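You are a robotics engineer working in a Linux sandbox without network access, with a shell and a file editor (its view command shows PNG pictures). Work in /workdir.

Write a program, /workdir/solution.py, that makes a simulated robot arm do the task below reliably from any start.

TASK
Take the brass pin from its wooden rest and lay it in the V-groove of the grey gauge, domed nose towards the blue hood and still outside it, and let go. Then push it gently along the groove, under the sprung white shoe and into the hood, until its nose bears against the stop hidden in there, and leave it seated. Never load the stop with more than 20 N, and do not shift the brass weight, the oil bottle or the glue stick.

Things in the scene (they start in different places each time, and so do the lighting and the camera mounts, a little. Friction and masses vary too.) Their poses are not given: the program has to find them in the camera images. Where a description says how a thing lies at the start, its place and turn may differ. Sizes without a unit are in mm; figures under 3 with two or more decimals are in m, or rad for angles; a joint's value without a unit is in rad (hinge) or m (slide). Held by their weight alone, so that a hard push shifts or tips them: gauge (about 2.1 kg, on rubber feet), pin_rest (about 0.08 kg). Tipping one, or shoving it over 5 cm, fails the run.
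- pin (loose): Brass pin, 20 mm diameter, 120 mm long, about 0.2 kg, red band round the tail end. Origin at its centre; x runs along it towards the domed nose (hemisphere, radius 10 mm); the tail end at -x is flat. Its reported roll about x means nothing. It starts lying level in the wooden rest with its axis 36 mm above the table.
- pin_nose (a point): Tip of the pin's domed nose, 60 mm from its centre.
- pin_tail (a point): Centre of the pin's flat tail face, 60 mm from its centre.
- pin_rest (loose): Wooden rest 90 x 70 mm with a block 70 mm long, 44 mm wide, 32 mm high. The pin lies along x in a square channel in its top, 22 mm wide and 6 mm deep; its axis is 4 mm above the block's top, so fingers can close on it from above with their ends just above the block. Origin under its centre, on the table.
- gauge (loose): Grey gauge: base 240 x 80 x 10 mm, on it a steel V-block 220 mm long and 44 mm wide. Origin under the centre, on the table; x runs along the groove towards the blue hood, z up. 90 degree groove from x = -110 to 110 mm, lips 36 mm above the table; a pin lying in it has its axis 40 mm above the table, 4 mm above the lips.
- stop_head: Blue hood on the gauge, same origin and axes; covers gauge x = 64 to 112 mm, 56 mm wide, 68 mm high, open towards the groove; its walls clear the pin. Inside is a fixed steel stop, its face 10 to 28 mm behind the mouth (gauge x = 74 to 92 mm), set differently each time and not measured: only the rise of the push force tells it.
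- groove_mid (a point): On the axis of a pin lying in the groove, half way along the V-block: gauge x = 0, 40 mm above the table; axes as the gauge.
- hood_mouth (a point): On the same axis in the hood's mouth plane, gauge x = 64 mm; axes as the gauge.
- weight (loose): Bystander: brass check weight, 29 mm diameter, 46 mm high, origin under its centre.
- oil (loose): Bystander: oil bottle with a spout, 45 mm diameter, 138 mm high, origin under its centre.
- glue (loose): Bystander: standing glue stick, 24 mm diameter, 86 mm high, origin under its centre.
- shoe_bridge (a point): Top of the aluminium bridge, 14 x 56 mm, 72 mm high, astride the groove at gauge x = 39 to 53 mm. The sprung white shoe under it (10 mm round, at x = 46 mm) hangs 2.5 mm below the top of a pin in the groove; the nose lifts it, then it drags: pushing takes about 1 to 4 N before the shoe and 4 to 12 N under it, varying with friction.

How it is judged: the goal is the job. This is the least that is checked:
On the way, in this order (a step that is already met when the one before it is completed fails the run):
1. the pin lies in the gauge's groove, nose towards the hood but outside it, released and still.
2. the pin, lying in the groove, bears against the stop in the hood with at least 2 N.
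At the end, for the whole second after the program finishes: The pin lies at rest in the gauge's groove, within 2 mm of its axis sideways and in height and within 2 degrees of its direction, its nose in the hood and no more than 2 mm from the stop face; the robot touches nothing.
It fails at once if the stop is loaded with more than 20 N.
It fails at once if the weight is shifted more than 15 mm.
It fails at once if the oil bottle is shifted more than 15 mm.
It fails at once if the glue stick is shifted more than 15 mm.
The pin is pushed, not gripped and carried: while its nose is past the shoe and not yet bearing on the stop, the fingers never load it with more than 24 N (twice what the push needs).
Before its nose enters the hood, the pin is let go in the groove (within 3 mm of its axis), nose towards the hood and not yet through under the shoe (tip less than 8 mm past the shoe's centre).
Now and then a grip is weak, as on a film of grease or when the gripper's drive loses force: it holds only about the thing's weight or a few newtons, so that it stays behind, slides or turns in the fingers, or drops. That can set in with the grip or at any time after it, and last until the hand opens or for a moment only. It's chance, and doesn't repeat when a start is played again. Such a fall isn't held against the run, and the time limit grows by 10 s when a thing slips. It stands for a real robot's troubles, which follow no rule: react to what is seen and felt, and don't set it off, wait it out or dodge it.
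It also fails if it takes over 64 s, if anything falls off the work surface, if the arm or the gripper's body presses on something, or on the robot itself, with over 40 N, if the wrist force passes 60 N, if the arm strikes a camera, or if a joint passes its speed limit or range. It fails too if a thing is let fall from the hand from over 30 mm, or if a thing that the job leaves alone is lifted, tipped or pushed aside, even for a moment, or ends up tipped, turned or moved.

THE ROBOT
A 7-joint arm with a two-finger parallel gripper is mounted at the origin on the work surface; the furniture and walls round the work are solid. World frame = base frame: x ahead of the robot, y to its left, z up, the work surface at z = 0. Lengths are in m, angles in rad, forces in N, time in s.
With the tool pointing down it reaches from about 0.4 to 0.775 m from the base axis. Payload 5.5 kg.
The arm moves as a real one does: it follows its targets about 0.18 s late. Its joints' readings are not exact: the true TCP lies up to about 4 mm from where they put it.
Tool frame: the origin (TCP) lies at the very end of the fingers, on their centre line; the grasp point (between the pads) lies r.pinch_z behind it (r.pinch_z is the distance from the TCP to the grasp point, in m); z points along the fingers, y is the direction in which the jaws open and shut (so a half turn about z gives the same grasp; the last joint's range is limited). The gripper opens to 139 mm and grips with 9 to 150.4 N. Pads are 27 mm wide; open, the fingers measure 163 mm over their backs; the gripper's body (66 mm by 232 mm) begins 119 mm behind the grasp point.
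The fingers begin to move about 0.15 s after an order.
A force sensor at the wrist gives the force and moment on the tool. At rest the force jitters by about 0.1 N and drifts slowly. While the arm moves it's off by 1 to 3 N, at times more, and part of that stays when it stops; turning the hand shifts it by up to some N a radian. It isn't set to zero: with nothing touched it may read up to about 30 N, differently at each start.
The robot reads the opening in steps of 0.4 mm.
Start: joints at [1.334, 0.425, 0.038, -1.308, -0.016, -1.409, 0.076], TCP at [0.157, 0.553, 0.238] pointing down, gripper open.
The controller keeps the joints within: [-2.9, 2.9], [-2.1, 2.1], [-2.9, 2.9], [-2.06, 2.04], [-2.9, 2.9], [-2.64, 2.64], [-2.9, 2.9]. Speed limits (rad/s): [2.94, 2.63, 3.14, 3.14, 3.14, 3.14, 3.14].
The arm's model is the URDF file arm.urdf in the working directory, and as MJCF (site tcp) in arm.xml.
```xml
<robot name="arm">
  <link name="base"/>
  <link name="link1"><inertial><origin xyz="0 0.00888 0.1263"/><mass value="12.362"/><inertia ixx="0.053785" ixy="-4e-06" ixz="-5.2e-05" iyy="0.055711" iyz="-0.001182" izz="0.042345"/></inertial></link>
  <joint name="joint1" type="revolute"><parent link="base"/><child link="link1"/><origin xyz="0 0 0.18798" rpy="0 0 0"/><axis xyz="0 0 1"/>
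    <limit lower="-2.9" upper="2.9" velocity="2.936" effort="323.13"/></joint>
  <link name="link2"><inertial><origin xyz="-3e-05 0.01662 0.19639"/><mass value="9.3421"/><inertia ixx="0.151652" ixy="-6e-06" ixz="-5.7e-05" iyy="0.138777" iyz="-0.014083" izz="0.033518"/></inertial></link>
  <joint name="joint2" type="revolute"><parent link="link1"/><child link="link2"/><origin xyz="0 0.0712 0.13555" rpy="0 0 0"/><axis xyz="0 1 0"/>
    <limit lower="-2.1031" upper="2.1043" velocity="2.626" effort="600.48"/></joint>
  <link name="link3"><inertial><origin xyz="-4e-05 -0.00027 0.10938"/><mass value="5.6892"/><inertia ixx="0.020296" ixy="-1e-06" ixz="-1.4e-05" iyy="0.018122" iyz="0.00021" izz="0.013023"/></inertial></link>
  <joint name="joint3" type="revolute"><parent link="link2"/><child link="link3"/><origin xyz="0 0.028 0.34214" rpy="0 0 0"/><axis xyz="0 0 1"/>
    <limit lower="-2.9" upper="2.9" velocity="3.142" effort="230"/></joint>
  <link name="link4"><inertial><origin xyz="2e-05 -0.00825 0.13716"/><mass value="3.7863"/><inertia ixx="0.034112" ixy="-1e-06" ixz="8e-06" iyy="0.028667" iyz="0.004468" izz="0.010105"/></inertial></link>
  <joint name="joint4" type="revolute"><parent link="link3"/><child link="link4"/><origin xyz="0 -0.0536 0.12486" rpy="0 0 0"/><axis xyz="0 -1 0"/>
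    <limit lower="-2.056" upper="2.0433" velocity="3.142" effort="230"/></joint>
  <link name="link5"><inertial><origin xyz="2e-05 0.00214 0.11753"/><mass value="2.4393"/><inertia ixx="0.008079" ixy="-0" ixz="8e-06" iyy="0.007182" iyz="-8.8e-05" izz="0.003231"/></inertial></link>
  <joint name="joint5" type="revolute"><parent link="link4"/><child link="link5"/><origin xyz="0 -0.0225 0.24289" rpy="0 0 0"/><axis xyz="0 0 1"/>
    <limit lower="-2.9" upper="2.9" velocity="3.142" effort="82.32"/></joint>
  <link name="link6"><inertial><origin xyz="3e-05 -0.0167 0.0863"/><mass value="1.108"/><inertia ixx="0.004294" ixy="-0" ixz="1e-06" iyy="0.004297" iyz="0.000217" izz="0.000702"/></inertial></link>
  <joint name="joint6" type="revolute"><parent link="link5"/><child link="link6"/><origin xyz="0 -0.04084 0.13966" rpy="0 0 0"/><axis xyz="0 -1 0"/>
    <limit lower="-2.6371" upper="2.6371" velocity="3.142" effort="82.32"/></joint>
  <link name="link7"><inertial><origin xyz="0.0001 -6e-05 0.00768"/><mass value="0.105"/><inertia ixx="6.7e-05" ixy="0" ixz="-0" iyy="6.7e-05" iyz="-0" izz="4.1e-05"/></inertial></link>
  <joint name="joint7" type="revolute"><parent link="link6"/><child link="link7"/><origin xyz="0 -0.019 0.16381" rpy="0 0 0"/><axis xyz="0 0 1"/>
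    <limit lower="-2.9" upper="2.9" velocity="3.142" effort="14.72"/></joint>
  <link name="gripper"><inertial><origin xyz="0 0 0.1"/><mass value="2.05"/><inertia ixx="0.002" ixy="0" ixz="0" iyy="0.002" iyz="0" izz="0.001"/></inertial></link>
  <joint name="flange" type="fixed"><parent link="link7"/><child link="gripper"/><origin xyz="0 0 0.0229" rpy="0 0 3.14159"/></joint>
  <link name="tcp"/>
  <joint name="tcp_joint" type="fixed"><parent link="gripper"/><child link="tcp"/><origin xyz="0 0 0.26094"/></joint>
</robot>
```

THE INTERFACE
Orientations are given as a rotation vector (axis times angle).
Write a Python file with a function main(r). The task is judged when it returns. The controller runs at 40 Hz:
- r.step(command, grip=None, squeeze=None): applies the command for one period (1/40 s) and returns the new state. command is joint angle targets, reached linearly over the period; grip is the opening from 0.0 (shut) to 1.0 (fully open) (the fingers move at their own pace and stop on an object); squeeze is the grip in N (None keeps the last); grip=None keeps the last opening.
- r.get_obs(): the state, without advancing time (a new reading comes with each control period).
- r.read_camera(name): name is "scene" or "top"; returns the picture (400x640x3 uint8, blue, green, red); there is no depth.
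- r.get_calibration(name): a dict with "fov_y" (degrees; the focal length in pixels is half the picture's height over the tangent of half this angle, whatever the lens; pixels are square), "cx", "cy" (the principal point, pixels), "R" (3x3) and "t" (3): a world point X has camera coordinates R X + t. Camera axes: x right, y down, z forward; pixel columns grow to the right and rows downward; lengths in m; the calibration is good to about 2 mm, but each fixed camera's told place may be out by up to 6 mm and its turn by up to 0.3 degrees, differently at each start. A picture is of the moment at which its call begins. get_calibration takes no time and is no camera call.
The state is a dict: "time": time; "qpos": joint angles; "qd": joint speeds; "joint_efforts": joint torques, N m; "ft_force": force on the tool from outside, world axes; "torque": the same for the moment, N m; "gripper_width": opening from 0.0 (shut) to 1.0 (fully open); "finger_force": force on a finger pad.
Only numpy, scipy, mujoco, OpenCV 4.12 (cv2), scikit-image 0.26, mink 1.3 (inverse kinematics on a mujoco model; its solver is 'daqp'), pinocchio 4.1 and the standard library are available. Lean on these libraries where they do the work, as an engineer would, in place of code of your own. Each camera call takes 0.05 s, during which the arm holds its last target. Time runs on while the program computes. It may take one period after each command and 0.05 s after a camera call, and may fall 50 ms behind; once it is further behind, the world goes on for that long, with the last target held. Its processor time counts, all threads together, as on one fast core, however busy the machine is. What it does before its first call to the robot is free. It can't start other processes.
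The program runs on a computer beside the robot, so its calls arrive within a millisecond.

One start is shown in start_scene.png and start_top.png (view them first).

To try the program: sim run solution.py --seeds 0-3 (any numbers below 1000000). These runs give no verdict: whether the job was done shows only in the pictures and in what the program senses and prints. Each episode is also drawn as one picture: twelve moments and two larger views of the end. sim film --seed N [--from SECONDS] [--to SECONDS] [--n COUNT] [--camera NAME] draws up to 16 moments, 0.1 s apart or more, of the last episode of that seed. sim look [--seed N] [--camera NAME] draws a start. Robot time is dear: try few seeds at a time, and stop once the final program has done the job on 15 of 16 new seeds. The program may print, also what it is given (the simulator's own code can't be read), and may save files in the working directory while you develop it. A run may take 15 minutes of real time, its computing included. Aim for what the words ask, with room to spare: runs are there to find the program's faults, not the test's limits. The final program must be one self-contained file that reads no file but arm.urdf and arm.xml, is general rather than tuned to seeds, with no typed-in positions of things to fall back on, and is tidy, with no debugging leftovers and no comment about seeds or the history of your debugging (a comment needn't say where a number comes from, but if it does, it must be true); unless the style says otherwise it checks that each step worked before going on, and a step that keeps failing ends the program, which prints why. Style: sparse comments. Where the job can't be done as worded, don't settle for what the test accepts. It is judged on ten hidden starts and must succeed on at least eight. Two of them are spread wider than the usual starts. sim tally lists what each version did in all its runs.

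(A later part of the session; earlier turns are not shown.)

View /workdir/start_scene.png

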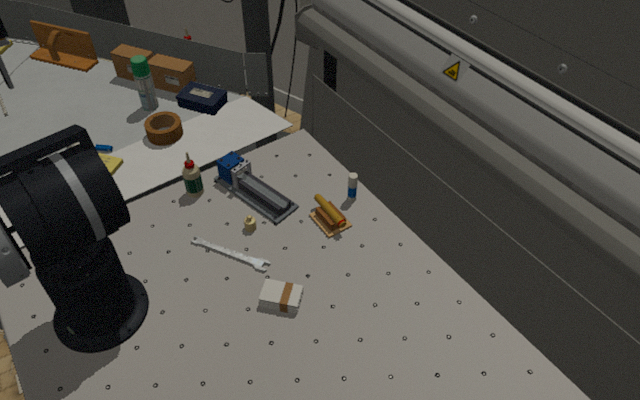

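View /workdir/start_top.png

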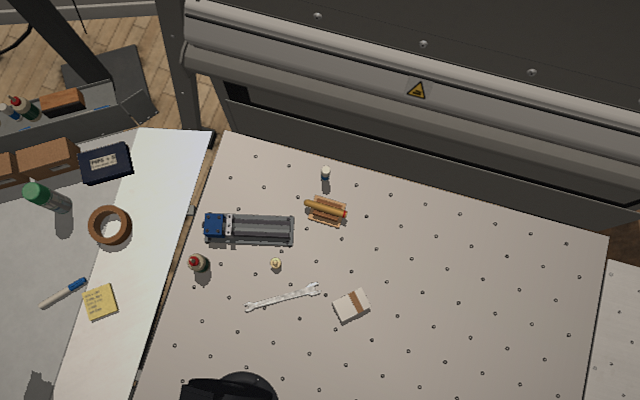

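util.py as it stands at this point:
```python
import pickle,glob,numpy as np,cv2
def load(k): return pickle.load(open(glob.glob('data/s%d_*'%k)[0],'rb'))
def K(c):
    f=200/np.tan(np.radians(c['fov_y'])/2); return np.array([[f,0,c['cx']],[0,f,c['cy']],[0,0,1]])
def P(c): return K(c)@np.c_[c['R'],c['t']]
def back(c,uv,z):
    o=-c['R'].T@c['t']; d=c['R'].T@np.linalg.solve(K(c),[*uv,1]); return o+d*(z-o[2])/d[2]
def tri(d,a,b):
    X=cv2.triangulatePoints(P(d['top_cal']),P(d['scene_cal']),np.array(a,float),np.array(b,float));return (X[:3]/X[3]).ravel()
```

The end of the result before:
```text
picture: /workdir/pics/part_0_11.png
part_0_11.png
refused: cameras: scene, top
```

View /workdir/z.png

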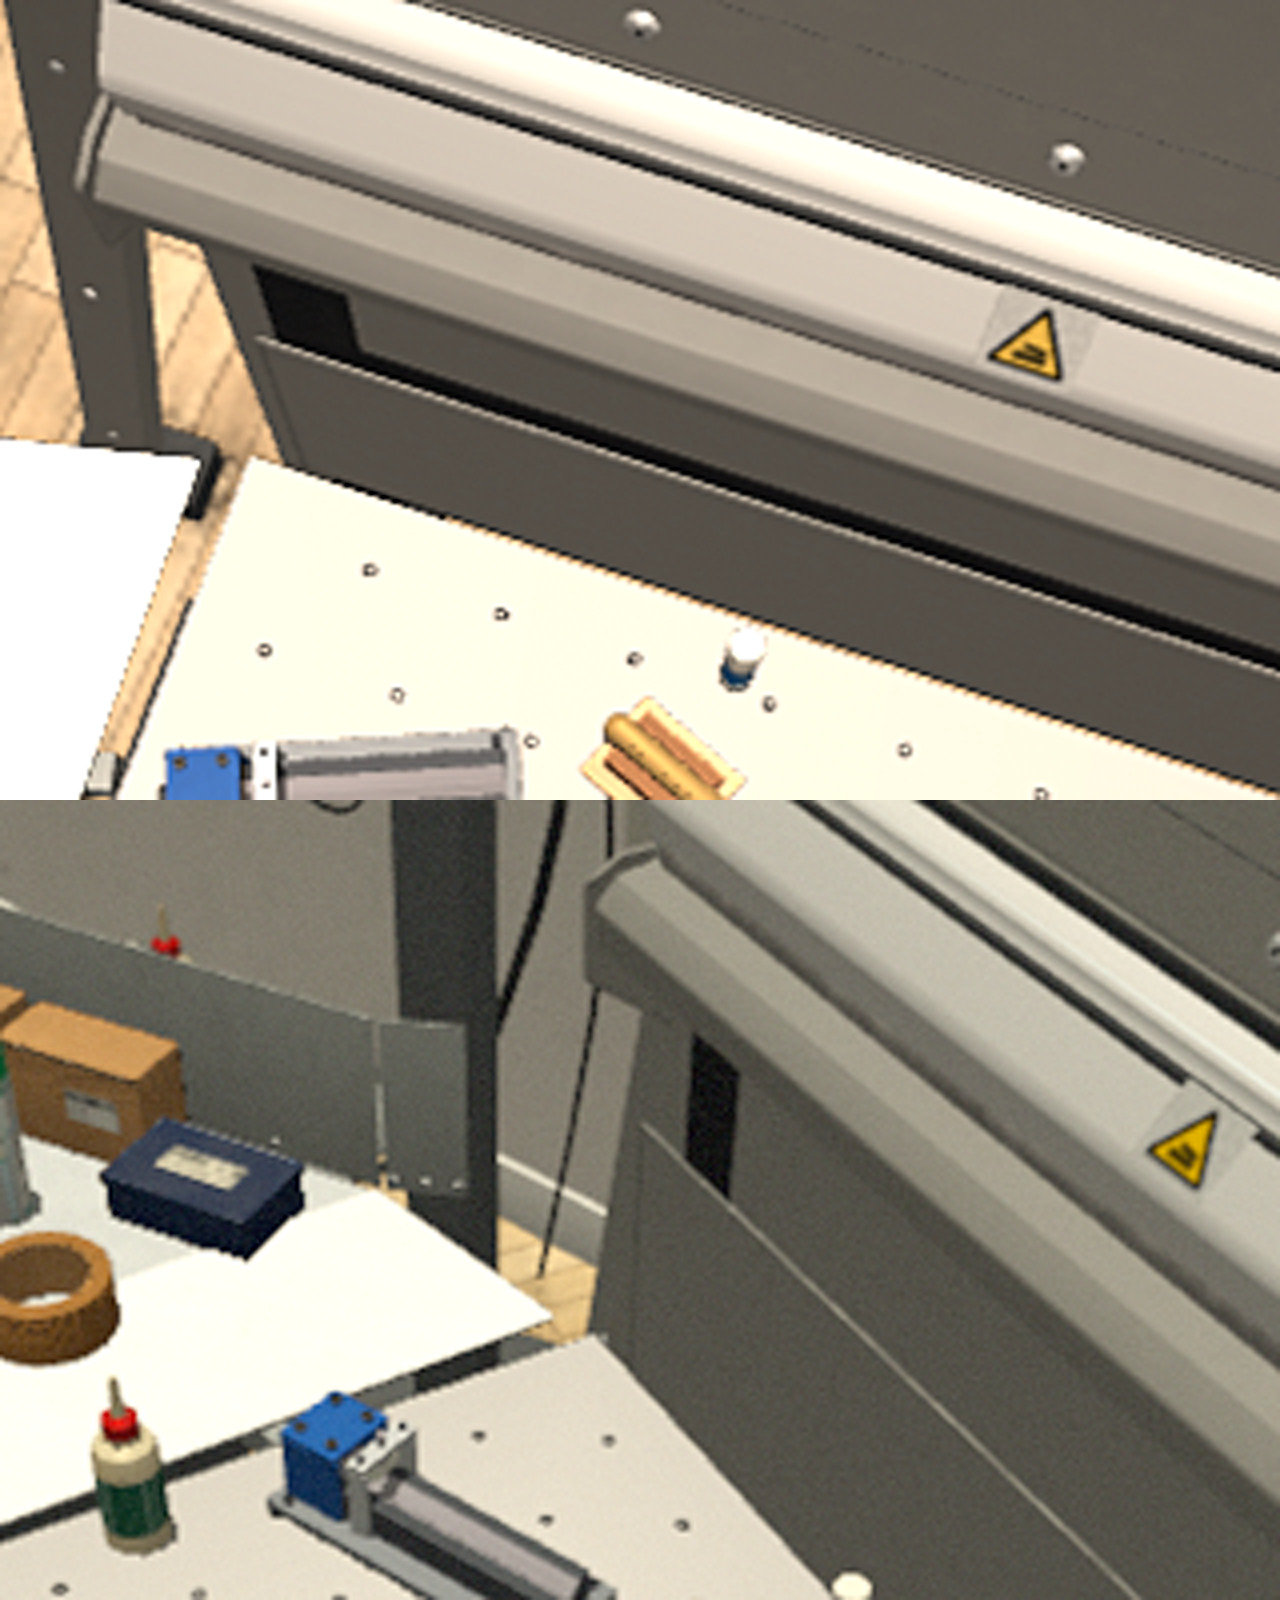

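```bash
cd /workdir; python -c "
from util import *
d=load(3)
f=lambda x,y:(170+(x+.5)/4-.5,(y+.5)/4-.5)
a=back(d['top_cal'],f(250,458),0);b=back(d['top_cal'],f(1270,787),0);t=(b-a)/np.linalg.norm(b-a);n=np.array([-t[1],t[0],0]);print(a,n,a@n)
for nm,p,q in [('rail front top',(95,195),(604,115)),('rail mid',(102,155),(598,95)),('rail back',(120,108),(655,60)),('line',(258,338),(642,325)),('blk',(253,265),(695,235)),('blk2',(347,293),(740,273)),('tri',(1047,310),(1215,312)),('corner',(250,458),(597,535))]:
  X=tri(d,f(*p),f(*q));print(nm,X.round(3),(X@n).round(3))
for k in range(12):
  d=load(k);im=d['top'][0].astype(int);m=(im[...,0]>im[...,2]*1.6+15).astype('u1');m[:,:185]=0
  _,l,s,c=cv2.connectedComponentsWithStats(m);i=1+s[1:,4].argmax();X=back(d['top_cal'],c[i],.068);print(k,X.round(3),(X@n).round(3))
"
```

View /workdir/pics/part_0_11.png

```text
[0.75847413 0.01339911 0.        ] [ 0.943881   -0.33028571  0.        ] 0.7114837888771336
rail front top [0.803 0.057 0.309] 0.739
rail mid [0.812 0.058 0.321] 0.748
rail back [0.835 0.038 0.343] 0.775
line [ 0.761 -0.018  0.199] 0.725
blk [ 0.787 -0.03   0.26 ] 0.752
blk2 [ 0.765 -0.084  0.265] 0.75
tri [ 0.667 -0.438  0.443] 0.774
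corner [0.758 0.013 0.002] 0.711
0 [ 0.586 -0.072  0.068] 0.577
1 [0.508 0.047 0.068] 0.464
2 [0.642 0.012 0.068] 0.602
3 [0.502 0.03  0.068] 0.464
4 [ 0.576 -0.076  0.068] 0.569
5 [ 0.617 -0.001  0.068] 0.583
6 [ 0.548 -0.011  0.068] 0.52
7 [ 0.452 -0.054  0.068] 0.445
8 [ 0.431 -0.008  0.068] 0.409
9 [ 0.468 -0.088  0.068] 0.471
10 [ 0.608 -0.059  0.068] 0.593
11 [ 0.635 -0.029  0.068] 0.609
```

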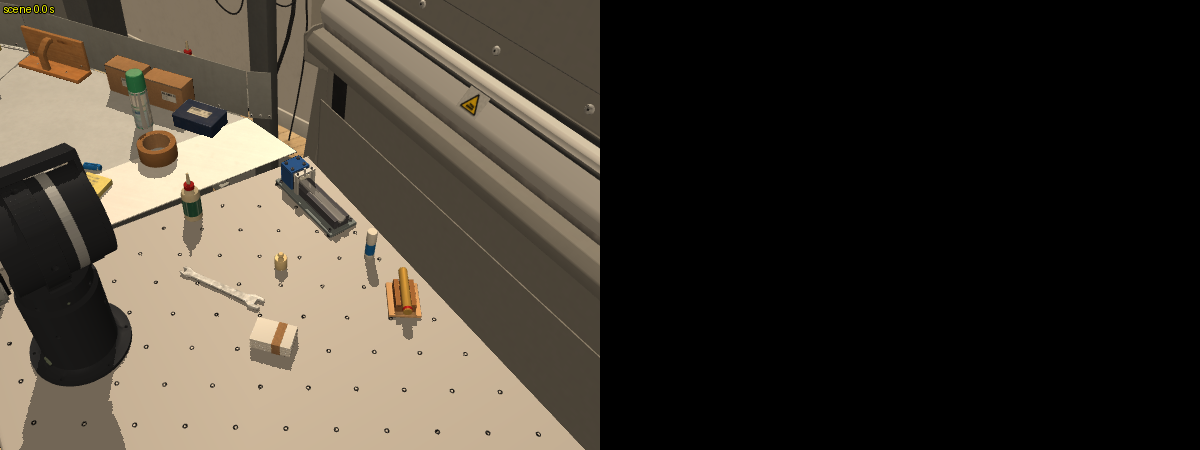

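```bash
cd /workdir; cat > vis.py <<'E'
import cv2
import numpy as np
from scipy.optimize import minimize
from scipy.spatial.transform import Rotation
cv2.setNumThreads(1)
MM = 1e-3
UP = np.array([0.0, 0.0, 1.0])

def heading(yaw, pitch=0.0):
    return np.array([np.cos(yaw) * np.cos(pitch), np.sin(yaw) * np.cos(pitch), np.sin(pitch)])

def turn(yaw):
    return Rotation.from_rotvec(yaw * UP).as_matrix()

class Camera:
    def __init__(self, cal):
        f = 200 / np.tan(np.radians(cal["fov_y"]) / 2)
        self.M = np.array([[f, 0, cal["cx"]], [0, f, cal["cy"]], [0, 0, 1]]) @ cal["R"]
        self.eye = -np.asarray(cal["R"]).T @ cal["t"]
        self.image = None
    def project(self, points):
        p = (points - self.eye) @ self.M.T
        return p[..., :2] / p[..., 2:]
    def locate(self, pixel, z):
        ray = np.linalg.solve(self.M, [*pixel, 1.0])
        return self.eye + ray * (z - self.eye[2]) / ray[2]

def box(x0, x1, half, z0, z1):
    a, b = (x0, -half), (x1, -half); c, d = (x1, half), (x0, half)
    sides = [[(*p, z0), (*q, z0), (*q, z1), (*p, z1)] for p, q in ((a, b), (b, c), (c, d), (d, a))]
    return sides + [[(*p, z1) for p in (a, b, c, d)]]

def gauge_faces():
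    profile = [(-22, 36), (-10, 36), (0, 26), (10, 36), (22, 36)]
    groove = [[(-110, *p), (64, *p), (64, *q), (-110, *q)] for p, q in zip(profile, profile[1:])]
    return np.array(box(-120, 120, 40, 2, 10) + groove[1:3] + box(-110, 64, 22, 10, 36)[:3]
        + [[(-110,0,10),(-110,-22,10),(-110,-22,36),(-110,-10,36)],[(-110,0,10),(-110,-10,36),(-110,0,26),(-110,0,26)],[(-110,0,10),(-110,0,26),(-110,10,36),(-110,10,36)],[(-110,0,10),(-110,10,36),(-110,22,36),(-110,22,10)]]
        + groove[::3]
        + box(64, 112, 28, 10, 68) + box(39,53,28,10,72)[:3:2] + box(39, 53, 28, 62, 72), float) * MM
GAUGE = gauge_faces()

class Patch:
    ZOOM = 3
    def __init__(self, cam, points, margin=7):
        px = cam.project(points.reshape(-1, 3))
        self.lo = np.maximum(px.min(0).astype(int) - margin, 0)
        hi = px.max(0).astype(int) + margin
        crop = cam.image[self.lo[1]:hi[1], self.lo[0]:hi[0]]
        crop = cv2.resize(crop, None, fx=self.ZOOM, fy=self.ZOOM, interpolation=cv2.INTER_LINEAR)
        self.cam, self.shape = cam, crop.shape[:2]
        self.crop=crop
        self.channels = np.log(crop.reshape(-1, 3).T + 25.0).copy()
    def labels(self, faces):
        px = np.round(((self.cam.project(faces) - self.lo + 0.5) * self.ZOOM - 0.5) * 16).astype(np.int32)
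        normals = np.cross(faces[:, 1] - faces[:, 0], faces[:, 2] - faces[:, 0])
        seen = np.einsum("ij,ij->i", normals, self.cam.eye - faces[:, 0]) > 0
        label = np.zeros(self.shape, np.uint8)
        for i in np.flatnonzero(seen):
            cv2.fillConvexPoly(label, px[i], int(i) + 1, cv2.LINE_8, 4)
        return label
    def scatter(self, faces):
        label = self.labels(faces).ravel().astype(np.intp)
        count = np.bincount(label) + 1e-9
        return -sum((np.bincount(label, c) ** 2 / count).sum() for c in self.channels)

def placed(faces, pose):
    return faces @ turn(pose[2]).T + (pose[0], pose[1], 0)
E
cat > t1.py <<'E'
from util import *; from vis import *; import time
tiles=[]
for k in range(12):
  d=load(k);cams={}
  for n in ('top','scene'):
    cams[n]=Camera(d[n+'_cal']);cams[n].image=np.mean(d[n],0).astype('f4')
  im=d['top'][0].astype(int);m=(im[...,0]>im[...,2]*1.6+15).astype('u1');m[:,:185]=0
  _,l,s,c=cv2.connectedComponentsWithStats(m);i=1+s[1:,4].argmax();X=cams['top'].locate(c[i],.06)
  t=time.time()
  poses=[np.r_[(X-.088*heading(a))[:2],a] for a in np.radians(np.arange(0,360,4))]
  pa=Patch(cams['top'],np.array([placed(GAUGE,p) for p in poses]))
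  p=min(poses,key=lambda p:pa.scatter(placed(GAUGE,p)))
  out=[]
  for n in cams:
    pa=Patch(cams[n],placed(GAUGE,p))
    for st in (1,.4):
      r=minimize(lambda p:pa.scatter(placed(GAUGE,p)),p,method='Nelder-Mead',options=dict(initial_simplex=p+st*np.vstack([np.zeros(3),np.diag([.006,.006,.04])]),xatol=2e-4,fatol=np.inf));p=r.x
    out.append(p)
    L=pa.labels(placed(GAUGE,p));L=cv2.resize(L,None,fx=2,fy=2,interpolation=0);v=cv2.resize(np.clip(pa.crop*1.3,0,255).astype('u1'),None,fx=2,fy=2)
    v[cv2.morphologyEx(L,cv2.MORPH_GRADIENT,np.ones((2,2)))>0]=(0,255,0);T=np.zeros((480,660,3),'u1');v=v[:480,:660];T[:len(v),:v.shape[1]]=v;tiles.append(T)
  nn=np.array([.9439,-.3303,0]);p=out[0]
  print(k,p.round(4),((out[1]-out[0])*[1e3,1e3,57.3]).round(2),round(time.time()-t,2),'n at lay',(np.r_[p[:2],0]-.04*heading(p[2]))@nn)
cv2.imwrite('z.png',np.vstack([np.hstack(tiles[i:i+3]) for i in (0,9,12,21)]))
E
python t1.py
```

View /workdir/z.png

```text
0 [ 0.5675 -0.1577  1.2797] [-4.31  0.9  -0.44] 0.6 n at lay 0.5895711866218447
1 [ 0.5351 -0.0349  1.8396] [ 7.75 -7.31 -0.  ] 0.59 n at lay 0.5393814013576748
2 [0.6673 0.1    4.5171] [-16.85   3.11   4.57] 0.51 n at lay 0.5911526193583292
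3 [ 0.513  -0.0559  1.6202] [-1.1   3.37 -0.32] 0.57 n at lay 0.5177786915229333
4 [ 0.4913 -0.0643  6.0958] [1.46 0.8  0.16] 0.58 n at lay 0.445384241536964
5 [ 0.6124 -0.0871  1.4388] [0.48 0.8  0.26] 0.52 n at lay 0.6149664040990271
6 [ 0.5414 -0.0977  1.4973] [ 4.22  6.05 -0.11] 0.56 n at lay 0.5536588388099483
7 [ 0.4415 -0.1403  1.4063] [-5.85 -1.13 -0.34] 0.63 n at lay 0.4699085760700894
8 [ 0.4503 -0.0926  1.7427] [6.98 0.26 0.13] 0.61 n at lay 0.4751059794724526
9 [ 0.4871 -0.1732  1.7386] [-7.02  3.81 -0.36] 0.61 n at lay 0.5362764504830171
10 [ 0.7432 -0.1419  3.107 ] [-20.36  -6.87 -14.43] 0.67 n at lay 0.7865587866393396
11 [ 0.7524 -0.036   3.1518] [ -4.15  36.93 -19.57] 0.65 n at lay 0.7596872326358436
```

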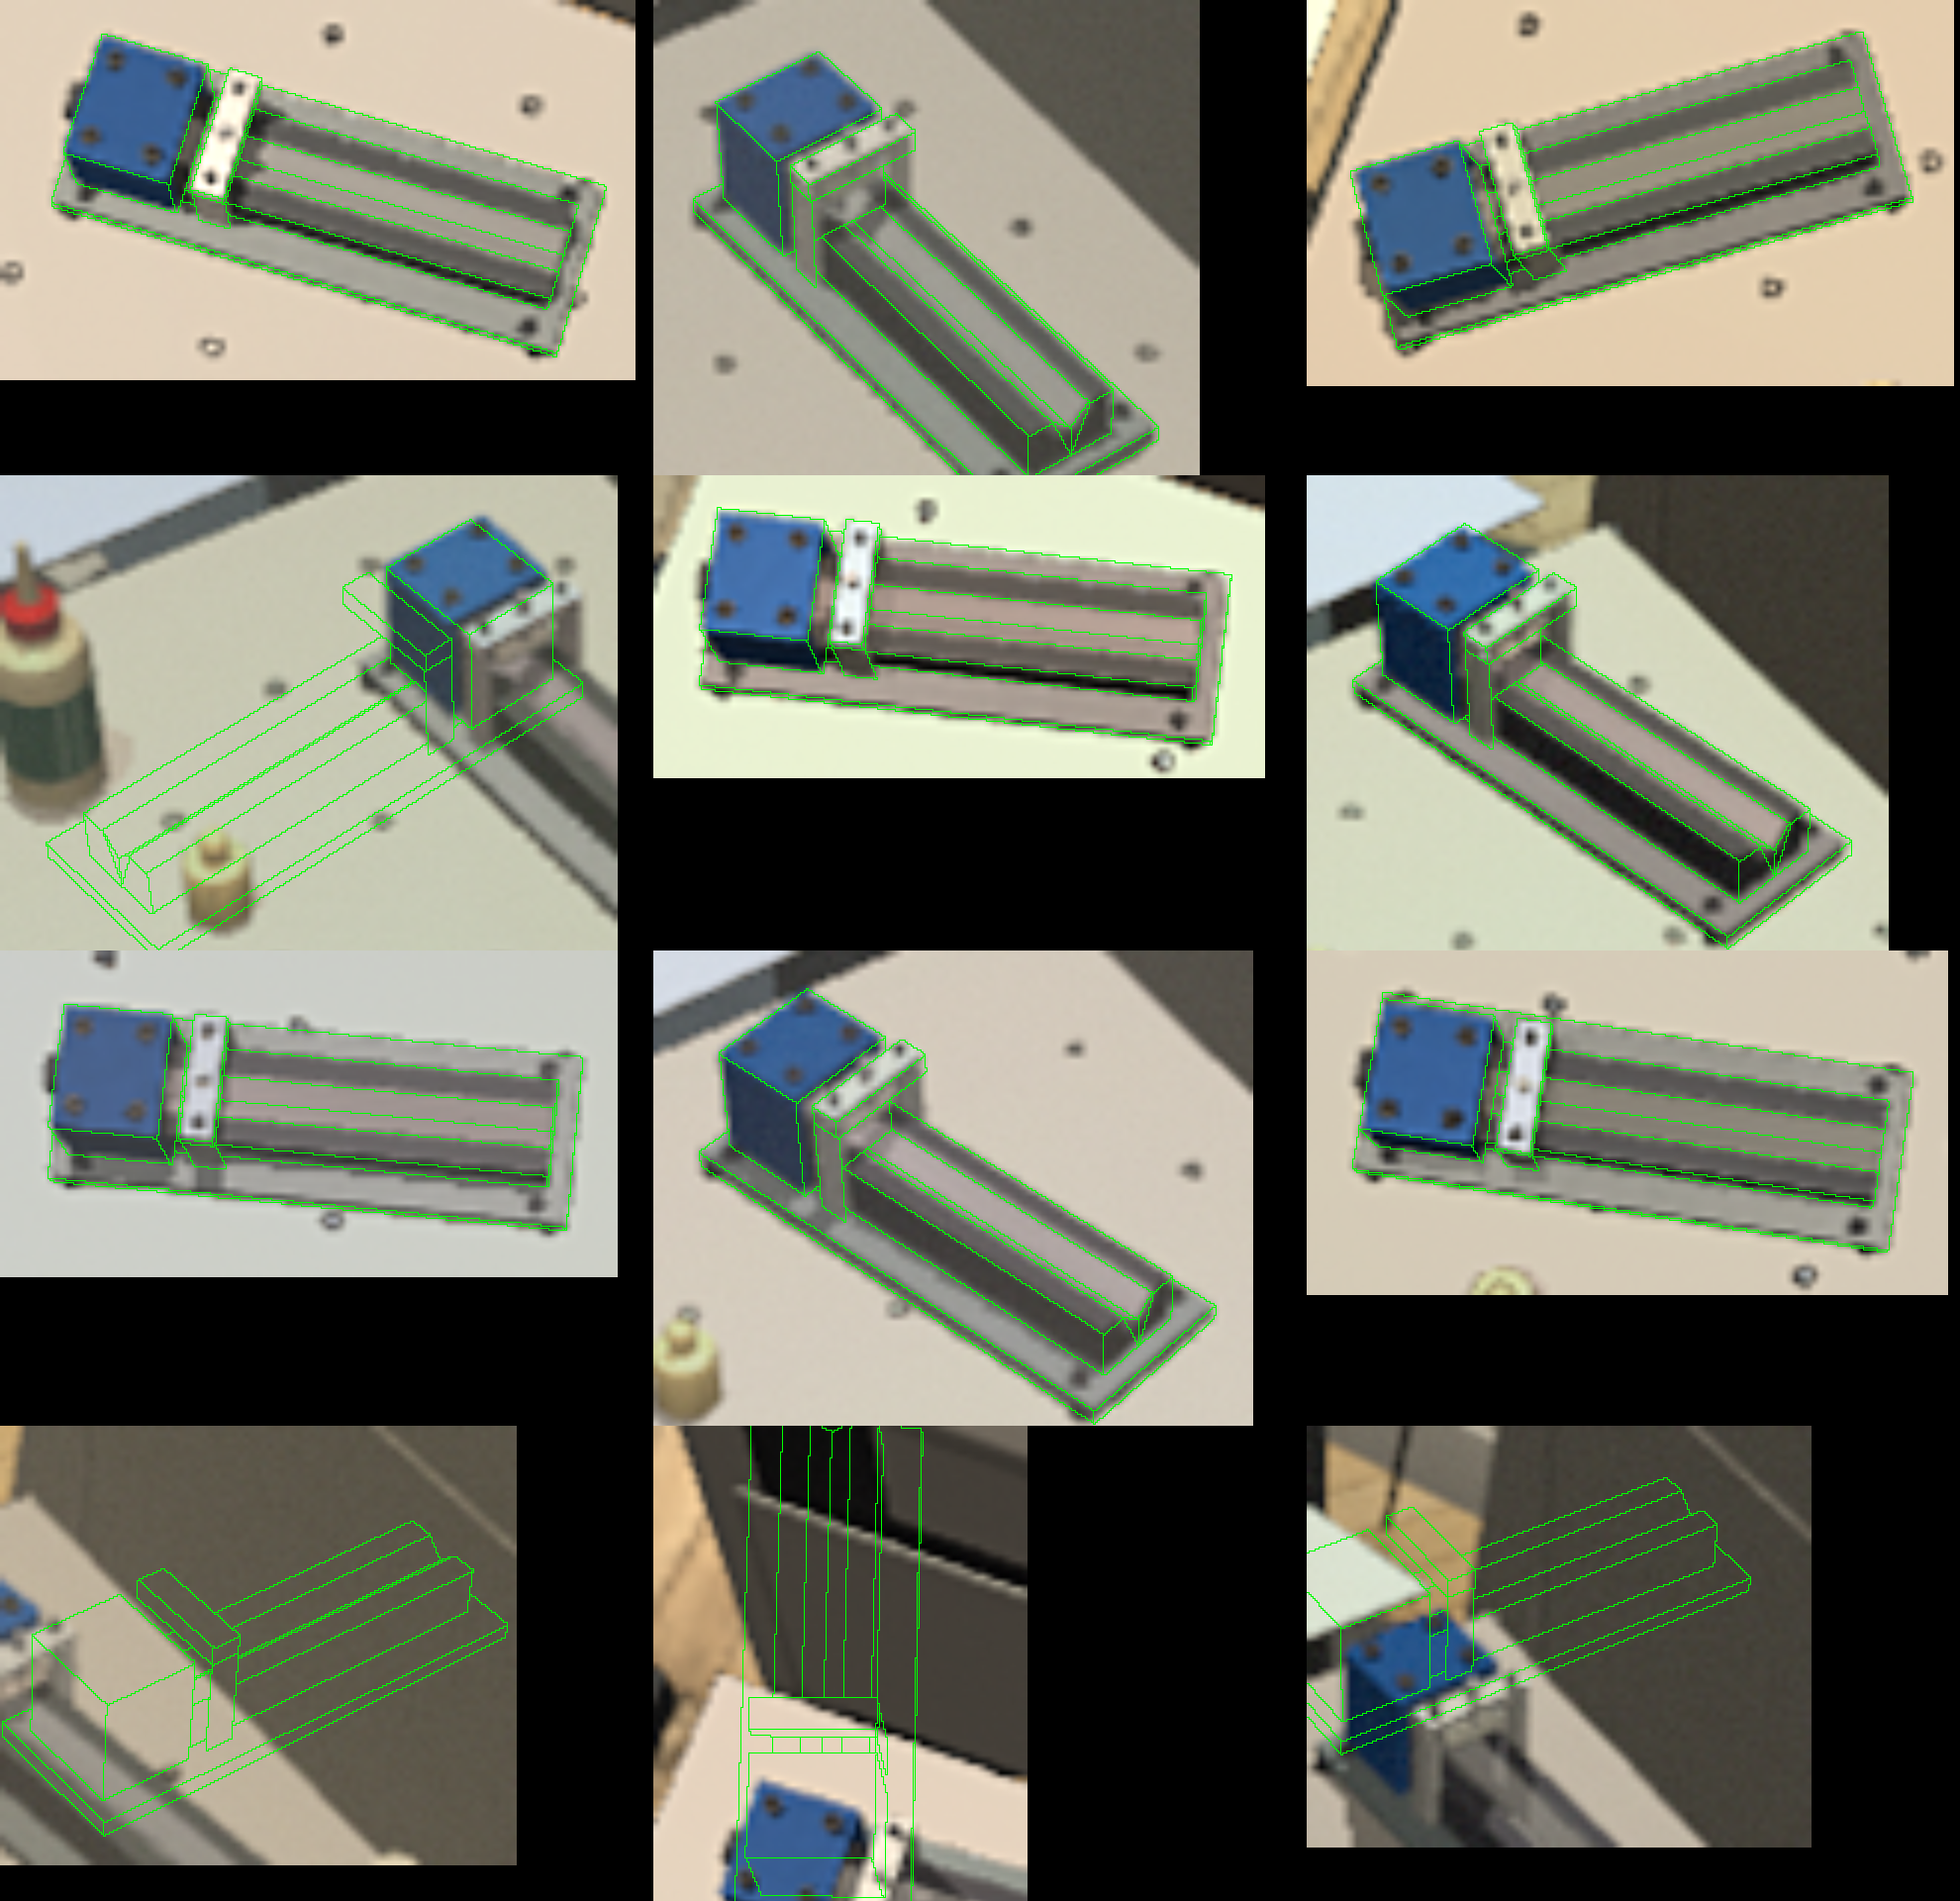

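```bash
cd /workdir; cat > t2.py <<'E'
from util import *; from vis import *
ctr={0:(407,212),1:(337,194),2:(346,226),3:(336,194),4:(361,242),5:(397,213),6:(374,219),7:(375,194),8:(336,193),9:(380,235),10:(326,235),11:(403,211)}
rows=[]
for k in range(12):
  d=load(k);X=back(d['top_cal'],ctr[k],.03);t=[]
  for n in ('top','scene'):
    im=np.mean(d[n],0).astype('f4');u,v=Camera(d[n+'_cal']).project(X).astype(int);c=im[v-32:v+32,u-32:u+32]
    w=np.median(c.reshape(-1,3),0);c=c/w*150;b,g,r=c.transpose(2,0,1)
    hsv=cv2.cvtColor(c/255,cv2.COLOR_BGR2HSV)
    y=(g-b-1.0*(r-g))/(g+r)*2
    t+=[np.clip(c,0,255).astype('u1'),cv2.applyColorMap(np.clip(hsv[...,0]*4,0,255).astype('u1'),2)*(hsv[...,1:2]>.2),cv2.applyColorMap(np.clip(hsv[...,1]*255,0,255).astype('u1'),2),cv2.applyColorMap(np.clip(y*400,0,255).astype('u1'),2)]
  rows.append(np.hstack(t))
cv2.imwrite('z.png',cv2.resize(np.hstack([np.vstack(rows[:6]),np.vstack(rows[6:])]),None,fx=2,fy=2,interpolation=0))
E
python t2.py
```

View /workdir/z.png

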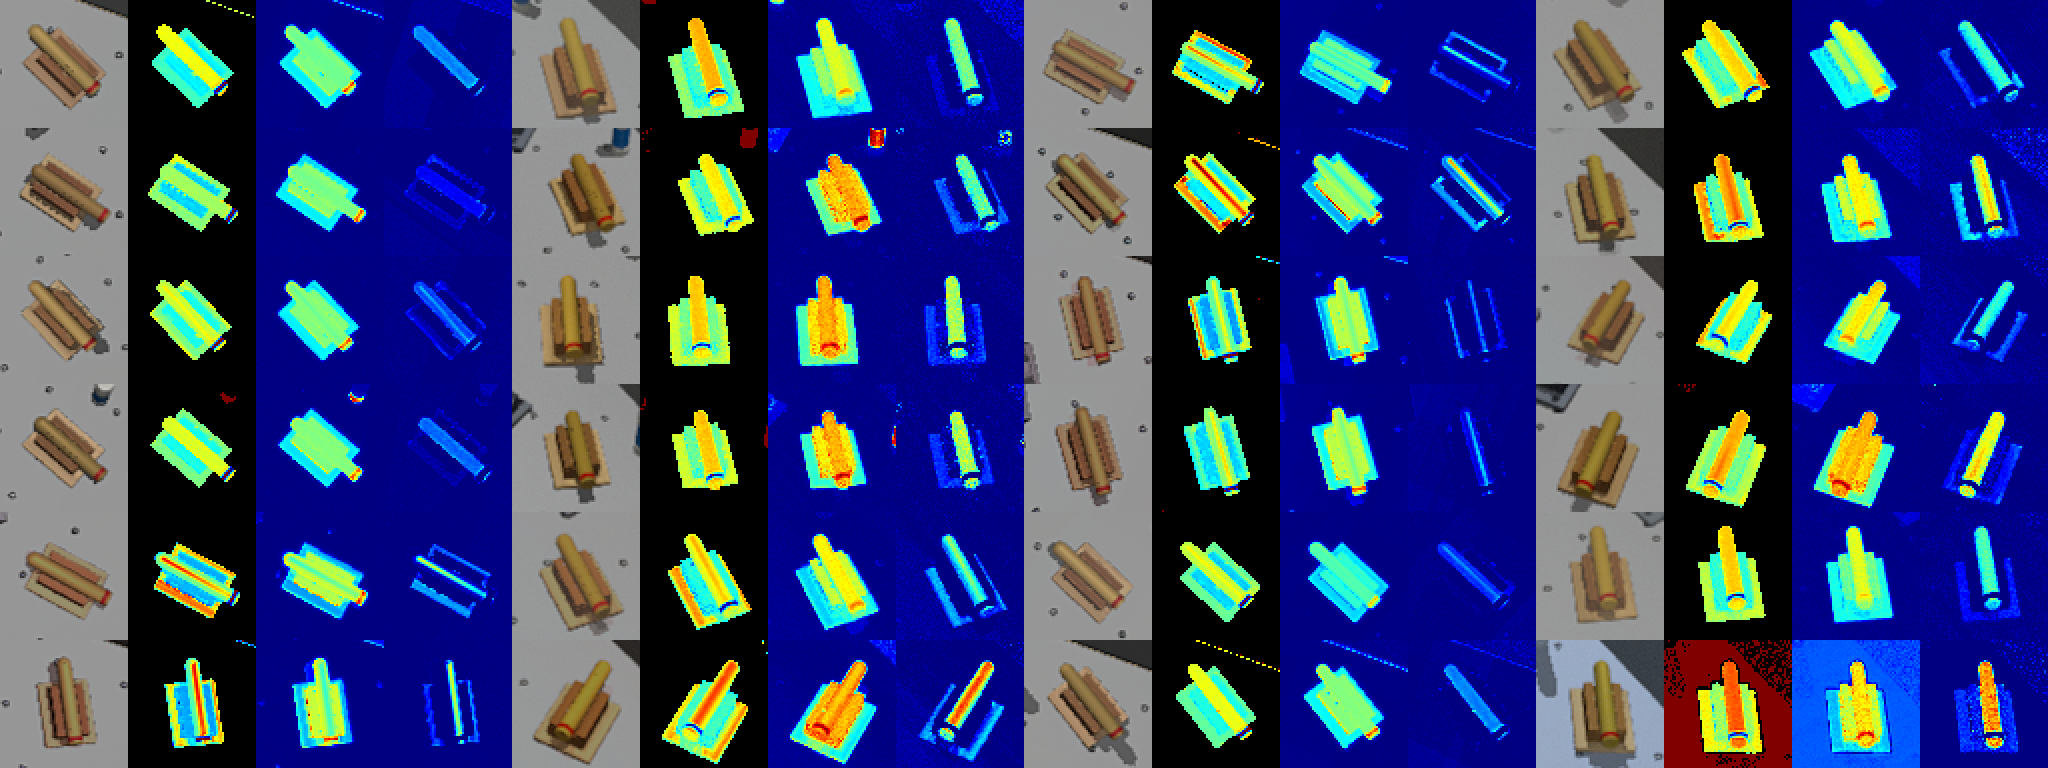

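```bash
cd /workdir; cat > vis.py <<'E'
from collections import namedtuple

import cv2
import mink
import mujoco
import numpy as np
from scipy.optimize import minimize
from scipy.spatial.transform import Rotation, Slerp

cv2.setNumThreads(1)

MM = 1e-3
DT = 1 / 40
UP = np.array([0.0, 0.0, 1.0])

PIN_RADIUS, PIN_HALF = 10 * MM, 60 * MM
REST_AXIS_Z, GROOVE_AXIS_Z, LIP_Z = 36 * MM, 40 * MM, 36 * MM

Pin = namedtuple("Pin", "centre axis score")


class Failure(Exception):
    pass


def heading(yaw, pitch=0.0):
    return np.stack([np.cos(yaw) * np.cos(pitch), np.sin(yaw) * np.cos(pitch),
                     np.sin(pitch) + 0 * yaw], axis=-1)


def turn(yaw):
    return Rotation.from_rotvec(yaw * UP).as_matrix()


def unit(v):
    return v / np.linalg.norm(v, axis=-1, keepdims=True)


def refine(cost, start, steps):
    """Nelder-Mead, restarted once, in units of the given steps."""
    x, steps = np.array(start, float), np.array(steps)
    for size in (1.0, 0.4):
        simplex = size * np.vstack([np.zeros(len(x)), np.eye(len(x))])
        found = minimize(lambda u: cost(x + u * steps), simplex[0], method="Nelder-Mead",
                         options=dict(initial_simplex=simplex, xatol=0.04, fatol=np.inf))
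        x = x + found.x * steps
    return x, found.fun


# ---------------------------------------------------------------- seeing

class Camera:
    def __init__(self, robot, name):
        cal = robot.get_calibration(name)
        f = 200 / np.tan(np.radians(cal["fov_y"]) / 2)
        self.robot, self.name = robot, name
        self.matrix = np.array([[f, 0, cal["cx"]], [0, f, cal["cy"]], [0, 0, 1]]) @ cal["R"]
        self.eye = -np.asarray(cal["R"]).T @ cal["t"]
        self.balance = None

    def shoot(self, frames=1):
        image = sum(self.robot.read_camera(self.name).astype(np.float32) for _ in range(frames)) / frames
        if self.balance is None:
            # The bare table fills most of the lower middle of both pictures.
            self.balance = 150 / np.median(image[240::4, 200:440:4], axis=(0, 1))
        self.image = image * self.balance
        b, g, r = cv2.split(self.image)
        total = b + g + r + 60
        self.blue = (b - r) / total
        self.red = (r - g - 1.5 * np.maximum(g - b, 0)) / total
        self.yellow = (g - b - 0.5 * np.abs(r - g)) / total
        self.light = np.log(total)

    def project(self, points):
        p = (points - self.eye) @ self.matrix.T
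        return p[..., :2] / p[..., 2:]

    def locate(self, pixel, z):
        ray = np.linalg.solve(self.matrix, [*pixel, 1.0])
        return self.eye + ray * (z - self.eye[2]) / ray[2]

    def sample(self, channel, points):
        px = self.project(points).astype(np.float32)
        values = cv2.remap(channel, px.reshape(-1, px.shape[-2], 2), None, cv2.INTER_LINEAR)
        return values.reshape(px.shape[:-1])

    def blobs(self, mask, z, least, most):
        """Pixel centres of the blobs of the given area that lie about within reach."""
        _, _, stats, centres = cv2.connectedComponentsWithStats(mask.astype(np.uint8))
        return [c for c, area in zip(centres[1:], stats[1:, cv2.CC_STAT_AREA])
                if least <= area <= most and 0.2 < np.hypot(*self.locate(c, z)[:2]) < 0.9]


def box_faces(x0, x1, half, z0, z1):
    corners = [(x0, -half), (x1, -half), (x1, half), (x0, half)]
    sides = [[(*p, z0), (*q, z0), (*q, z1), (*p, z1)] for p, q in zip(corners, corners[1:] + corners[:1])]
    return sides + [[(*p, z1) for p in corners]]


def gauge_faces():
    """The gauge's faces in painting order."""
    profile = [(-22, 36), (-10, 36), (0, 26), (10, 36), (22, 36)]
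    strips = list(zip(profile, profile[1:]))
    tops = [[(-110, *p), (64, *p), (64, *q), (-110, *q)] for p, q in strips]
    ends = [[(-110, q[0], 10), (-110, p[0], 10), (-110, *p), (-110, *q)] for p, q in strips]
    return MM * np.array(box_faces(-120, 120, 40, 2, 10) + tops[1:3] + box_faces(-110, 64, 22, 10, 36)[:3]
                         + ends + tops[::3] + box_faces(64, 112, 28, 10, 68)
                         + box_faces(39, 53, 28, 10, 72)[:3:2] + box_faces(39, 53, 28, 62, 72))


def fit_gauge(cam, pose):
    """The pose (x, y, yaw) at which each face of the model covers an evenly coloured region."""
    zoom, tile, model = 3, 36, gauge_faces()

    def placed(p):
        return model @ turn(p[2]).T + (p[0], p[1], 0)

    outline = cam.project(placed(pose).reshape(-1, 3))
    lo, hi = np.maximum(outline.min(0).astype(int) - 6, 0), outline.max(0).astype(int) + 6
    crop = cv2.resize(cam.image[lo[1]:hi[1], lo[0]:hi[0]], None, fx=zoom, fy=zoom)

    def paint(p):
        faces = placed(p)
        px = np.round(((cam.project(faces) - lo + 0.5) * zoom - 0.5) * 16).astype(np.int32)
        normals = np.cross(faces[:, 1] - faces[:, 0], faces[:, 2] - faces[:, 0])
        labels = np.zeros(crop.shape[:2], np.uint8)
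        for i in np.flatnonzero((normals * (cam.eye - faces[:, 0])).sum(1) > 0):
            cv2.fillConvexPoly(labels, px[i], int(i) + 1, cv2.LINE_8, 4)
        return labels

    rows, cols = np.nonzero(cv2.dilate(paint(pose), np.ones((8 * zoom + 1,) * 2)))
    pixels = rows * crop.shape[1] + cols
    tiles = (rows // tile * (crop.shape[1] // tile + 1) + cols // tile) * (len(model) + 1)
    colours = np.log(crop[rows, cols][:, ::2].T + 25.0).astype(float, order="C")

    def scatter(p):
        region = tiles + paint(p).ravel()[pixels]
        count = np.bincount(region) + 1e-9
        return -sum((np.bincount(region, c) ** 2 / count).sum() for c in colours)

    return refine(scatter, pose, [4 * MM, 4 * MM, 0.03])[0]


def find_gauge(top):
    """Rough pose: from the blue hood, the way in which a light groove runs between dark lips."""
    yaw, shift = (a.ravel() for a in np.meshgrid(np.radians(np.arange(0, 360, 2)), np.arange(-6, 7, 3) * MM))
    along, across = heading(yaw), heading(yaw + np.pi / 2)
    best = (0.0, None)
    for pixel in top.blobs(top.blue > 0.12, 60 * MM, 150, 900):
        origin = top.locate(pixel, 60 * MM) * (1, 1, 0) - 88 * MM * along + shift[:, None] * across

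        def stripe(y, z):
            line = along[:, None] * np.linspace(-100, 25, 20)[:, None] + across[:, None] * y + z * UP
            return top.sample(top.light, origin[:, None] + line * MM)

        groove = np.maximum(stripe(-5, 31), stripe(5, 31))
        score = np.median(groove - np.maximum(stripe(-16, 36), stripe(16, 36)), axis=1)
        score = np.minimum(score, np.median(np.minimum(stripe(-55, 0), stripe(55, 0)) - stripe(16, 36), axis=1))
        i = score.argmax()
        if score[i] > best[0]:
            best = (score[i], np.r_[origin[i, :2], yaw[i]])
    if best[0] < 0.04:
        raise Failure("the gauge is not to be seen")
    return best[1]


def pin_match(cam, centre, axis):
    """How well pins (n x 3 centres and axes) explain a yellow bar with a red band at its tail."""
    view = unit(cam.eye - centre)
    side = unit(np.cross(axis, view))
    front, ahead = np.cross(side, axis), np.cross(view, side)

    def read(channel, *offsets):
        points = np.vstack([np.stack(np.meshgrid(*o), -1).reshape(-1, 4) for o in offsets]) * MM
        return cam.sample(channel, centre[:, None] + points @ np.stack([axis, side, front, ahead], 1))

    run = np.linspace(-42, 50, 12)
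    core = read(cam.yellow, (run, [-7, -3.5, 0, 3.5, 7], 0, 0)).reshape(len(axis), 5, -1).mean(1)
    flank = read(cam.yellow, (run, [-15, -12.5, 12.5, 15], 0, 0)).reshape(len(axis), 4, -1).mean(1)
    bar = core - flank
    nose = read(cam.yellow, (50, [-3, 3], 0, [3, 7, 13, 17])).reshape(len(axis), 2, 2, 2).mean((1, 3))
    band = read(cam.red, ([-53, -44], [-4, 0, 4], 9.5, 0)).reshape(len(axis), 3, 2).mean(1)
    return (0.5 * (bar.mean(1) + np.sort(bar)[:, :6].mean(1))
            + 0.2 * (nose[:, 0] - nose[:, 1]) + 0.15 * (band[:, 0] - band[:, 1]))


def fit_pin(cams, centre, axis):
    def cost(p):
        return -sum(pin_match(cam, p[None, :3], heading(*p[3:])[None])[0] for cam in cams) / len(cams)

    start = [*centre, np.arctan2(axis[1], axis[0]), np.arcsin(axis[2])]
    p, value = refine(cost, start, [4 * MM] * 3 + [0.06] * 2)
    return Pin(p[:3], heading(*p[3:]), -value)


def find_pin(cams):
    """Try every direction and height from each red spot, then refine the best in both pictures."""
    grid = np.meshgrid(np.radians(np.arange(0, 360, 4)), np.radians([-36, -24, -12, 0, 12, 24, 36]))
    axes = heading(*(a.ravel() for a in grid))
    guesses = []
    for cam in cams:
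        for pixel in cam.blobs(cam.red > 0.06, 30 * MM, 2, 45):
            for z in np.arange(10, 75, 10) * MM:
                centres = cam.locate(pixel, z + 7 * MM) + 7 * MM * unit(cam.locate(pixel, 0) - cam.eye) + 53 * MM * axes
                above = centres[:, 2] + 50 * MM * axes[:, 2] > 0
                score = sum(pin_match(c, centres[above], axes[above]) for c in cams)
                i = score.argmax()
                guesses.append((score[i], centres[above][i], axes[above][i]))
    guesses.sort(key=lambda g: -g[0])
    return max((fit_pin(cams, *g[1:]) for g in guesses[:2]), key=lambda p: p.score, default=None)
E
cat >> util.py <<'E'
class Fake:
    def __init__(s,d): s.d=d; s.i=0
    def get_calibration(s,n): return s.d[n+'_cal']
    def read_camera(s,n): s.i+=1; return s.d[n][s.i%len(s.d[n])]
def drawpin(cam,pin,Z=6):
    u,v=cam.project(pin.centre).astype(int);lo=np.array([u-30,v-30]);c=cv2.resize(np.clip(cam.image[v-30:v+30,u-30:u+30]*1.2,0,255).astype('u1'),None,fx=Z,fy=Z,interpolation=cv2.INTER_CUBIC)
    a=pin.axis;s=np.cross(a,[0,0,1]);s/=np.linalg.norm(s);w=np.cross(a,s);t=np.linspace(0,6.28,24)[:,None];ring=.01*(np.cos(t)*s+np.sin(t)*w)
    pts=pin.centre+np.vstack([ring-.06*a]+[ring*np.cos(f)+(.05+.01*np.sin(f))*a for f in np.linspace(0,1.57,5)])
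    h=cv2.convexHull((((cam.project(pts)-lo+.5)*Z)-.5).astype('i4'));cv2.polylines(c,[h],True,(255,0,0));return c
E
cat > t1.py <<'E'
from util import *; from vis import *; import time
tiles=[]
for k in range(12):
  d=load(k);cams=[Camera(Fake(d),n) for n in ('top','scene')]
  t=time.time()
  for c in cams:c.shoot(2)
  g=find_gauge(cams[0]);a=fit_gauge(cams[0],g);b=fit_gauge(cams[1],a);p=(a+b)/2
  for c,q in zip(cams,(a,b)): c.eye[:2]+=(p-q)[:2]
  t1=time.time();pin=find_pin(cams);t2=time.time()
  nn=np.array([.9439,-.3303,0]);S=[1e3,1e3,57.3]
  print(k,p.round(4),((g-a)*S).round(1),((b-a)*S).round(2),'n %.3f'%((np.r_[p[:2],0]-.04*heading(p[2]))@nn),'| pin',pin.centre.round(4),pin.axis.round(3),round(pin.score,3),'n %.3f'%(pin.centre@nn),round(t1-t,2),round(t2-t1,2))
  tiles+=[drawpin(c,pin,5) for c in cams]
cv2.imwrite('z.png',np.vstack([np.hstack(tiles[i:i+6]) for i in range(0,24,6)]))
E
python t1.py
```

View /workdir/z.png

```text
0 [ 0.5652 -0.1567  1.2796] [-0.4 -0.6  0.8] [-5.19  0.28  0.26] n 0.587 | pin [ 0.496  -0.4444  0.0359] [ 0.709  0.705 -0.007] 0.18 n 0.615 0.11 0.34
1 [ 0.5394 -0.039   1.8395] [-0.6 -0.6  0.6] [ 7.24 -7.1  -0.08] n 0.545 | pin [ 0.5075 -0.2884  0.0381] [0.569 0.822 0.017] 0.164 n 0.574 0.1 0.34
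2 [ 0.6242 -0.0715  1.325 ] [ 0.7 -0.4  0.1] [-8.64  3.44 -0.03] n 0.616 | pin [ 0.4351 -0.2893  0.0495] [0.708 0.67  0.223] 0.158 n 0.506 0.11 1.1
3 [ 0.5124 -0.0536  1.6206] [ 0.6 -0.3  1. ] [-1.52  4.31 -0.21] n 0.516 | pin [ 0.5178 -0.277   0.0372] [ 0.674  0.739 -0.005] 0.18 n 0.580 0.1 0.54
4 [ 0.5608 -0.1611  1.318 ] [-0.6 -0.6  0.6] [0.83 1.33 0.31] n 0.586 | pin [ 0.4126 -0.3433  0.0348] [0.499 0.867 0.01 ] 0.175 n 0.503 0.11 0.6
5 [ 0.6126 -0.0861  1.4424] [-0.5 -0.8 -0.5] [0.28 1.82 0.3 ] n 0.615 | pin [ 0.4773 -0.4435  0.0411] [0.993 0.115 0.001] 0.222 n 0.597 0.1 1.15
6 [ 0.5435 -0.0948  1.4967] [1.2 0.4 0.1] [ 3.76  6.17 -0.24] n 0.555 | pin [ 0.4538 -0.3875  0.0372] [ 0.471  0.882 -0.028] 0.151 n 0.556 0.09 0.46
7 [ 0.4386 -0.1408  1.4046] [ 2.4 -0.9 -0.5] [-6.07 -1.02 -0.04] n 0.467 | pin [ 0.5138 -0.4012  0.0358] [ 0.753  0.658 -0.019] 0.199 n 0.618 0.11 0.38
8 [ 0.4538 -0.0925  1.7442] [-0.1 -0.1  0.2] [6.92 0.16 0.21] n 0.478 | pin [ 0.5364 -0.2874  0.0399] [ 0.982  0.185 -0.023] 0.168 n 0.601 0.09 0.92
9 [ 0.4839 -0.1717  1.7356] [ 0.8 -0.1  0.3] [-6.79  3.51 -0.43] n 0.533 | pin [ 0.4177 -0.376   0.0356] [ 0.965  0.261 -0.012] 0.198 n 0.518 0.12 0.57
10 [ 0.5943 -0.1419  1.3572] [ 2.2 -0.9 -1.9] [ 6.45  3.65 -0.29] n 0.613 | pin [ 0.4192 -0.2585  0.0342] [ 0.706  0.708 -0.012] 0.161 n 0.481 0.09 0.32
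11 [ 0.6166 -0.1155  1.2847] [ 1.3 -1.3  0.2] [-2.56 -5.75 -0.37] n 0.622 | pin [ 0.4985 -0.4484  0.0432] [ 0.794  0.607 -0.013] 0.191 n 0.619 0.1 1.22
```

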